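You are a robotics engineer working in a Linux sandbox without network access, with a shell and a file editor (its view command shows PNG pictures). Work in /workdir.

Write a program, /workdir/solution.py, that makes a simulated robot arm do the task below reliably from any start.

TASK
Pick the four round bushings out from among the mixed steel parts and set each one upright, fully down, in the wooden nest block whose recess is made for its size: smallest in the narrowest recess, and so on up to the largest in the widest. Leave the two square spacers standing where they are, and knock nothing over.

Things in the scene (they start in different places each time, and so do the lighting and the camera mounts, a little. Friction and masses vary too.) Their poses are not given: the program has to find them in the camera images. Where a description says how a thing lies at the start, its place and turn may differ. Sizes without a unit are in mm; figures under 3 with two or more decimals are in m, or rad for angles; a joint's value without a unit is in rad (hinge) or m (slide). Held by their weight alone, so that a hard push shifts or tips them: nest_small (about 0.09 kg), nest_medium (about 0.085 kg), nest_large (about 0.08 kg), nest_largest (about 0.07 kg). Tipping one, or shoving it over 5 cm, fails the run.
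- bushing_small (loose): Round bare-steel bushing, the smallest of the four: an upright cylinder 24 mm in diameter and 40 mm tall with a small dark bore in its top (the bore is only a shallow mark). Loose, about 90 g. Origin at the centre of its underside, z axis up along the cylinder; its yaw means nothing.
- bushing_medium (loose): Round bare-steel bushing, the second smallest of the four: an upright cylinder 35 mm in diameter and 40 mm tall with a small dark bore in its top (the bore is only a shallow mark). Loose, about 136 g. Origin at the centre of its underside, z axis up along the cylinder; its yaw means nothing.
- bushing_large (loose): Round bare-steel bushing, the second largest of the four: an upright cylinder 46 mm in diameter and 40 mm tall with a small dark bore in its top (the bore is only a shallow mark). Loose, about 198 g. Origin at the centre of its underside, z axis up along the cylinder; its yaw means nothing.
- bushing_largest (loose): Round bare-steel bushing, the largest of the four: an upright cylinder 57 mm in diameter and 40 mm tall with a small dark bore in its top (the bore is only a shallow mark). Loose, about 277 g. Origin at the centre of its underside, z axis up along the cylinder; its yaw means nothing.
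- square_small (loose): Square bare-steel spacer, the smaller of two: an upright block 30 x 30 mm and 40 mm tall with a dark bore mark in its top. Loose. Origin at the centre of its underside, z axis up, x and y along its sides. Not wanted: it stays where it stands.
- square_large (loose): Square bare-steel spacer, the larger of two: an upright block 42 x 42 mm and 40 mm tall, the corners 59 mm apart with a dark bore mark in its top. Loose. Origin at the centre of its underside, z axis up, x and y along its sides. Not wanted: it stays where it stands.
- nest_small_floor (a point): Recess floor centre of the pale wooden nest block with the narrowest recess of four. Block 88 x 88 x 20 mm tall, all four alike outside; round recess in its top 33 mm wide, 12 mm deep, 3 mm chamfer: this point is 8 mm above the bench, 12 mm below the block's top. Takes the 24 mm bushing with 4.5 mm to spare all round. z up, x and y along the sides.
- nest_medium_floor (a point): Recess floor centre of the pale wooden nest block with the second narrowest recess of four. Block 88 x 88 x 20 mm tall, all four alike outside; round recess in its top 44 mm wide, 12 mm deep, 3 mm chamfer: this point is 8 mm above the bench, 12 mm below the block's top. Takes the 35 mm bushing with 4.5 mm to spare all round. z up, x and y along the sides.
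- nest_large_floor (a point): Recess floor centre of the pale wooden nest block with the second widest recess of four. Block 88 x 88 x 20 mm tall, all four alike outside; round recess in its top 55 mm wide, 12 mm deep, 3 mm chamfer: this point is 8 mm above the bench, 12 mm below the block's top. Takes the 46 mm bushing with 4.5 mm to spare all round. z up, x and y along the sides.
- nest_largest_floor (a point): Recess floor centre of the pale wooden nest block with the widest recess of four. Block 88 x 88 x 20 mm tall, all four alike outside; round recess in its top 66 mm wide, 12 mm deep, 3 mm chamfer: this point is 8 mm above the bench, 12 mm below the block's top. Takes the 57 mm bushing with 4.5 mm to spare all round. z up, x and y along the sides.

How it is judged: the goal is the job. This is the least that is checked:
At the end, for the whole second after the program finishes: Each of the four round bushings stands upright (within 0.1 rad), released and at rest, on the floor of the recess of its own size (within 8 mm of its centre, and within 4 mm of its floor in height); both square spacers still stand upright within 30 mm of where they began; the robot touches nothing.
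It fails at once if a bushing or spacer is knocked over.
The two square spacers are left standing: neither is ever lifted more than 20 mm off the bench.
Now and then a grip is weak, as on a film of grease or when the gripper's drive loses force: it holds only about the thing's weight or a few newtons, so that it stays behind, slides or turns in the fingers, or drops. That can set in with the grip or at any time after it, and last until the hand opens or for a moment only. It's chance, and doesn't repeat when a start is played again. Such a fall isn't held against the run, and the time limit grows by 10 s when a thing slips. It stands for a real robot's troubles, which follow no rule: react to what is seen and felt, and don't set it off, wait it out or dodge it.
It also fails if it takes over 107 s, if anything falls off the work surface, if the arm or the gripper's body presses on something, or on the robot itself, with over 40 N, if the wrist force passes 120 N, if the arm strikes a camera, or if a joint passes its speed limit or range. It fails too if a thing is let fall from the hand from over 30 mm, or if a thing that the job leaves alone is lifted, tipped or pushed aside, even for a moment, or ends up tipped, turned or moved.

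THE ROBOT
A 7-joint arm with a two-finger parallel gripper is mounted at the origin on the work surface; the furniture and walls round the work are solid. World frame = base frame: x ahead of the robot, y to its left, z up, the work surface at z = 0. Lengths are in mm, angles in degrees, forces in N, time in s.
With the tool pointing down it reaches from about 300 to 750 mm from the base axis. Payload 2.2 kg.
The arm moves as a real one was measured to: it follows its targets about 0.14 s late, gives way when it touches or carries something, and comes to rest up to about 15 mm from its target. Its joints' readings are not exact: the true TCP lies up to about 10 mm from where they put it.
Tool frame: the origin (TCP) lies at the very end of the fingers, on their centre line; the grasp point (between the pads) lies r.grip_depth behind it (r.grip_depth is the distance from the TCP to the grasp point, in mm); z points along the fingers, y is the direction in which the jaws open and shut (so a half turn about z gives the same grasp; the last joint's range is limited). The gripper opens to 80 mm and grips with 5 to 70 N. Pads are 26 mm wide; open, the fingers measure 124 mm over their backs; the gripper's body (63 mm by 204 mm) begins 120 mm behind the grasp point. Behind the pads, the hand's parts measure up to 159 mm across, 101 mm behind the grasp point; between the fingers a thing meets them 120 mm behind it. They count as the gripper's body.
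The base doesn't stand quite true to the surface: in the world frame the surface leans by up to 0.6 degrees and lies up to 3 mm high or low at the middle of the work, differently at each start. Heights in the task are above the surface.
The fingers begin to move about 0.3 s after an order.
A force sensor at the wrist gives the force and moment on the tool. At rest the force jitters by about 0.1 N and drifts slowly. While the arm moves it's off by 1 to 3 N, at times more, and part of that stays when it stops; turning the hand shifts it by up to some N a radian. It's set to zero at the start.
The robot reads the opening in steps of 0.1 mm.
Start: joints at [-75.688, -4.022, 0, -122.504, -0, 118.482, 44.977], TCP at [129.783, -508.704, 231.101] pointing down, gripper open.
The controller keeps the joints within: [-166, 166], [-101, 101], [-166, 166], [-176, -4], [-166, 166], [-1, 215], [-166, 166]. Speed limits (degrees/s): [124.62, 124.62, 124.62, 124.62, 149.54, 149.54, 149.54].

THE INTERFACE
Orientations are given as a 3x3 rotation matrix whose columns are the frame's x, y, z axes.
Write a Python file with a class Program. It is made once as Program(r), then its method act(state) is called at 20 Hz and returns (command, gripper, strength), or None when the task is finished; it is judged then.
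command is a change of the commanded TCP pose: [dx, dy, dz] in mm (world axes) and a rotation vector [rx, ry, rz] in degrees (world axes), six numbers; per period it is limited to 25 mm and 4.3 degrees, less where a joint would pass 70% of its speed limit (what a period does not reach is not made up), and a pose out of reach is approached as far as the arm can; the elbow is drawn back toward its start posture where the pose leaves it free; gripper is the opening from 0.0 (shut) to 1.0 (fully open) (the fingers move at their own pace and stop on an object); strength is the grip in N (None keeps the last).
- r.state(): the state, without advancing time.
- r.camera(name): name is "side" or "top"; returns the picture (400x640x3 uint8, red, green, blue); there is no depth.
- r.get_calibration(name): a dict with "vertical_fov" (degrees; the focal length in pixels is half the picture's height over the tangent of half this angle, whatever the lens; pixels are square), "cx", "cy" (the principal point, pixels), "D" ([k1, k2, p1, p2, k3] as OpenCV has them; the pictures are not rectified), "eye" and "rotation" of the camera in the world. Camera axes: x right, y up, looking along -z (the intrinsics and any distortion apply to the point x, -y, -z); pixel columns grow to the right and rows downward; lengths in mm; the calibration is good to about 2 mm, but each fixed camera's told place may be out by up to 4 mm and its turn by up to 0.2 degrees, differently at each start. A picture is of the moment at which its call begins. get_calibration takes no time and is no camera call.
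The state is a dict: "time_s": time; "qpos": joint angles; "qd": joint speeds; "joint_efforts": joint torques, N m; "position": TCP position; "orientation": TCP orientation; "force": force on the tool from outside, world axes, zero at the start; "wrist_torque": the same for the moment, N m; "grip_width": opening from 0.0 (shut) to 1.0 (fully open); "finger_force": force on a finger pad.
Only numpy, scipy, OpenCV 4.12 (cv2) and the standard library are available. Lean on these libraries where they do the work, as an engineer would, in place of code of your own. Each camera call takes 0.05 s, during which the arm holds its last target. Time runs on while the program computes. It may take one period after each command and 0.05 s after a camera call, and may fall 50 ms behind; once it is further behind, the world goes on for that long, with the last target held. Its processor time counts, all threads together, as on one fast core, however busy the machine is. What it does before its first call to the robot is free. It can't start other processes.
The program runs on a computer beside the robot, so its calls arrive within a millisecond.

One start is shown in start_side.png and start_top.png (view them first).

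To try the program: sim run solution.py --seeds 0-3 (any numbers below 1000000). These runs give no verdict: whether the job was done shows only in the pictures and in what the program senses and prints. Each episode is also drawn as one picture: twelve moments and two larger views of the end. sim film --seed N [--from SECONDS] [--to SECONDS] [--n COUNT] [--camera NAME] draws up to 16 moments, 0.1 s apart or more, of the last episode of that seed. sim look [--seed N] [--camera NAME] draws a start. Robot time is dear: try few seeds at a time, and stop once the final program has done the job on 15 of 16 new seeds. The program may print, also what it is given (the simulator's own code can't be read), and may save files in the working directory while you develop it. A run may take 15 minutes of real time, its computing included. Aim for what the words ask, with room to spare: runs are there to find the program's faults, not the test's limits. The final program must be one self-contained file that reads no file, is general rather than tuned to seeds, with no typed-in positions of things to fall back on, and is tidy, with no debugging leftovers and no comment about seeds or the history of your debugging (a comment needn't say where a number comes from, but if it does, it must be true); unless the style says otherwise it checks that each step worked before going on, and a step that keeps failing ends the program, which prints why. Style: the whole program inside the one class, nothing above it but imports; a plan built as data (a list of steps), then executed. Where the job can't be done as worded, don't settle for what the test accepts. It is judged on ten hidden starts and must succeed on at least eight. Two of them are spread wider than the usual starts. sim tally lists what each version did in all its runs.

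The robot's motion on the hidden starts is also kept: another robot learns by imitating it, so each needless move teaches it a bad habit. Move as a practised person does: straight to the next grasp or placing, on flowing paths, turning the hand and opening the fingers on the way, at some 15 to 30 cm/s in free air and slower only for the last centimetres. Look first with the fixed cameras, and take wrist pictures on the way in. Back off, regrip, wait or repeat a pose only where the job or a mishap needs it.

View /workdir/start_side.png

View /workdir/start_top.png

```bash
cd /workdir; ls -la; sim --help; nproc; python3 -V
```

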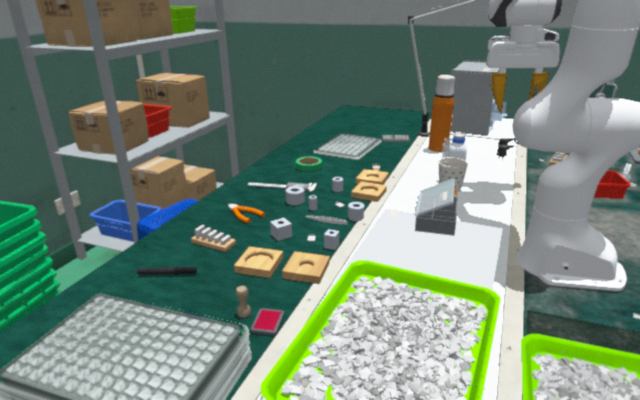

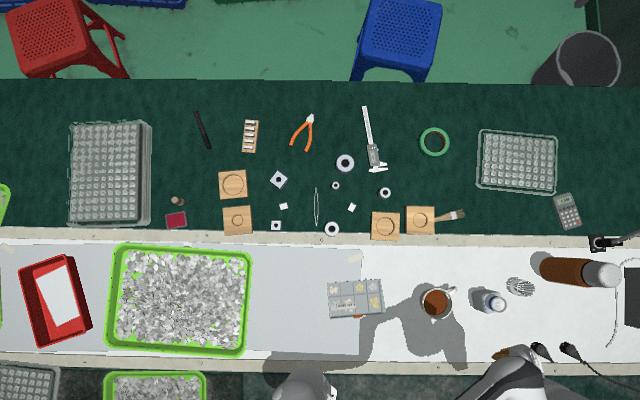

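```text
total 856
drwxr-xr-x  3 agent agent   4096 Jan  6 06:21 .
drwxr-xr-x 23 root  root    4096 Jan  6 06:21 ..
drwxr-xr-x  2 agent agent   4096 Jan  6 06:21 pics
-rw-r--r--  1 agent agent 404920 Jan  1  1970 start_side.png
-rw-r--r--  1 agent agent 457880 Jan  1  1970 start_top.png
usage: sim [-h] {run,look,film,tally} ...

positional arguments:
  {run,look,film,tally}

options:
  -h, --help            show this help message and exit
4
Python 3.13.15
```

```bash
cd /workdir; ls pics; sim run --help; sim look --help; sim film --help; sim tally; python3 -c "import cv2,scipy,numpy;print(cv2.__version__,scipy.__version__,numpy.__version__)"; python3 -c "import matplotlib"
python3 -c "
import cv2
a=cv2.imread('start_top.png');cv2.imwrite('z1.png',cv2.resize(a[95:255,180:480],None,fx=5,fy=5,interpolation=cv2.INTER_CUBIC))
a=cv2.imread('start_side.png');cv2.imwrite('z2.png',cv2.resize(a[140:300,180:440],None,fx=5,fy=5,interpolation=cv2.INTER_CUBIC))"
```

View /workdir/z1.png

View /workdir/z2.png

```text
usage: sim run [-h] [--seeds SEEDS] [--film] program

positional arguments:
  program

options:
  -h, --help     show this help message and exit
  --seeds SEEDS
  --film
usage: sim look [-h] [--seed SEED] [--camera CAMERA]

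options:
  -h, --help       show this help message and exit
  --seed SEED
  --camera CAMERA
usage: sim film [-h] [--seed SEED] [--from START] [--to STOP] [--n N]
                [--camera CAMERA]

options:
  -h, --help       show this help message and exit
  --seed SEED
  --from START
  --to STOP
  --n N
  --camera CAMERA
no runs yet
4.12.0 1.16.1 2.3.5
Traceback (most recent call last):
  File "<string>", line 1, in <module>
    import matplotlib
ModuleNotFoundError: No module named 'matplotlib'
```

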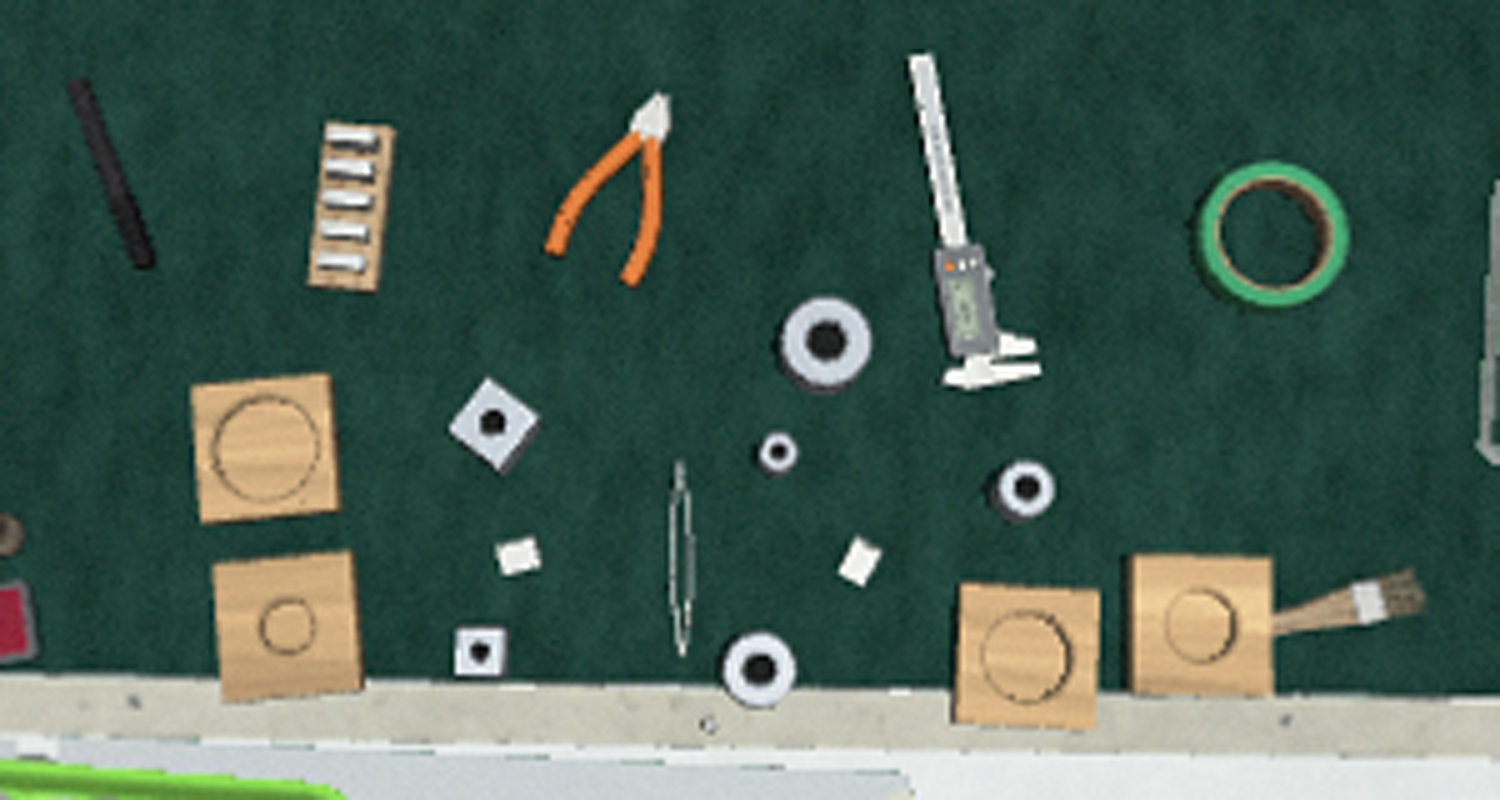

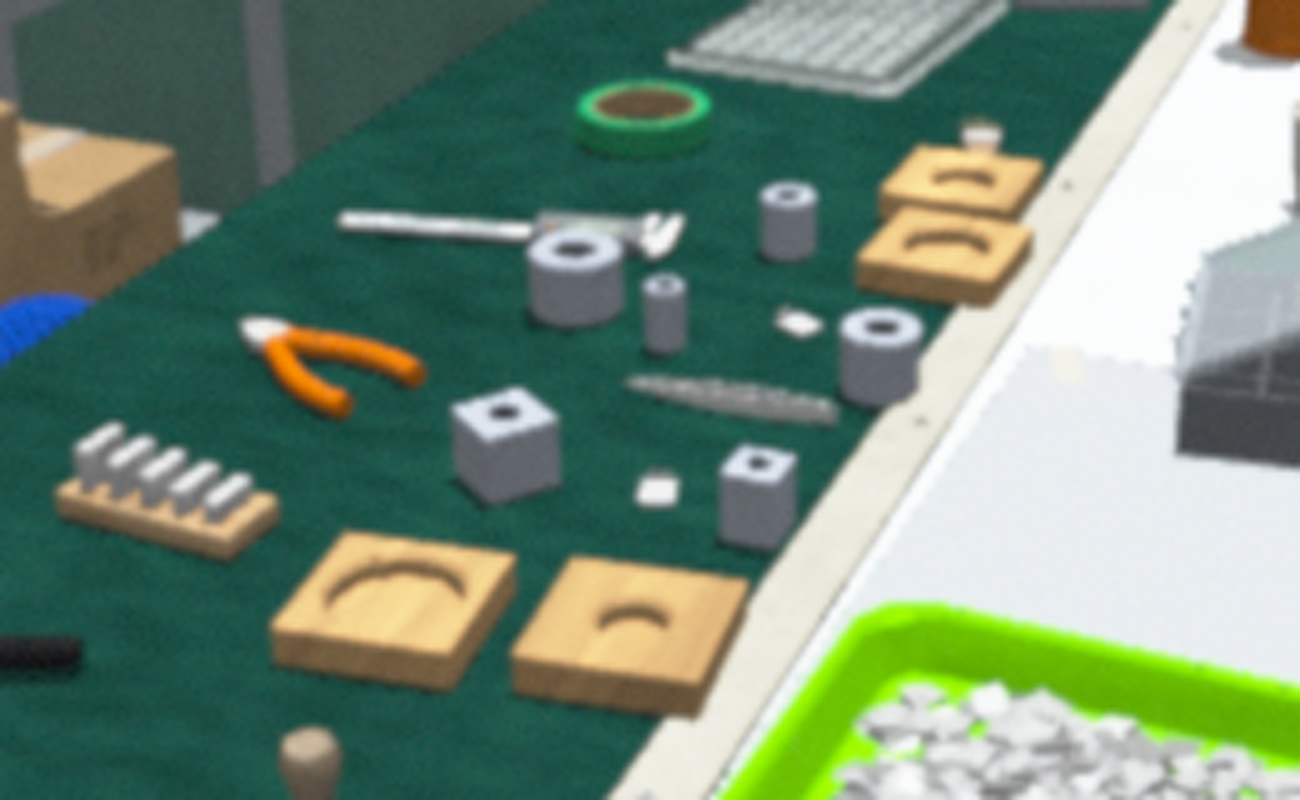

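```bash
cd /workdir; for s in 1 2 3 4 5 6 7 8; do sim look --seed $s --camera top; done; sim look --seed 1; ls pics
cat > probe.py <<'E'
import numpy as np, cv2, pickle
class Program:
    def __init__(s,r):
        s.r=r
        d={}
        for c in ('top','side'):
            d[c]=r.camera(c); d[c+'_cal']=r.get_calibration(c); print(d[c+'_cal'])
        print(r.state(), r.grip_depth, [a for a in dir(r) if a[0]!='_'])
        pickle.dump(d,open('probe.pkl','wb'))
    def act(s,st): return None
E
sim run probe.py --seeds 1
```

```text
picture: /workdir/pics/look_1.png
picture: /workdir/pics/look_2.png
picture: /workdir/pics/look_3.png
picture: /workdir/pics/look_4.png
picture: /workdir/pics/look_5.png
picture: /workdir/pics/look_6.png
picture: /workdir/pics/look_7.png
picture: /workdir/pics/look_8.png
picture: /workdir/pics/look_9.png
look_1.png
look_2.png
look_3.png
look_4.png
look_5.png
look_6.png
look_7.png
look_8.png
look_9.png
seed 1: ran (1.4 s)
  peaks (forces smoothed over 0.04 s; joint_speed as a share of its limit): {'wrist_N': 0.05, 'joint_speed': 0.0}
  printed:
    {'vertical_fov': 50.53468915859016, 'cx': 318.56815923734564, 'cy': 199.32380995356525, 'D': array([-0.03458639,  0.        ,  0.        ,  0.        ,  0.        ]), 'eye': array([ 447.42038484,  -21.4212108 , 1341.5814831 ]), 'rotation': array([[-0.01923546,  0.99504863, -0.0975101 ],
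           [-0.99979299, -0.01849645,  0.00847717],
           [ 0.0066316 ,  0.09765297,  0.99519843]])}
    {'vertical_fov': 46.317389899617936, 'cx': 316.35006186956326, 'cy': 202.6254283517844, 'D': array([0.00280192, 0.        , 0.        , 0.        , 0.        ]), 'eye': array([ 162.49805761, 1085.88614908,  633.09453706]), 'rotation': array([[-9.37278977e-01,  1.55619609e-01, -3.11914503e-01],
           [-3.48580022e-01, -4.17676307e-01,  8.39070003e-01],
           [ 2.96448280e-04,  8.95169838e-01,  4.45725109e-01]])}
    {'time_s': 0.1, 'qpos': array([-7.56877269e+01, -4.05747969e+00, -1.78989611e-05, -1.22522132e+02,
            9.70126556e-06,  1.18479167e+02,  4.49772586e+01]), 'qd': array([-0.02620246, -0.04013585,  0.00670897, -0.02604174, -0.04768751,
            0.049834  ,  0.05444289]), 'joint_efforts': array([  0.25282285, -27.63777039,   0.20941083,  22.64357075,
             0.54150575,   2.39790475,  -0.04418504]), 'position': array([ 129.76174398, -508.62087456,  231.27368948]), 'orientation': array([[ 2.47204976e-01, -9.68963207e-01,  6.27905534e-05],
           [-9.68963176e-01, -2.47204984e-01, -2.45425734e-04],
           [ 2.53330644e-04, -1.71271439e-07, -9.99999968e-01]]), 'force': array([ 0.09849   , -0.01565353, -0.00311226]), 'wrist_torque': array([ 0.01284693,  0.00644363, -0.00428865]), 'finger_force': 0.0, 'grip_width': 1.0004223602484472} 18.9 ['PlanningError', 'camera', 'get_calibration', 'grip_depth', 'state']
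1 run
```

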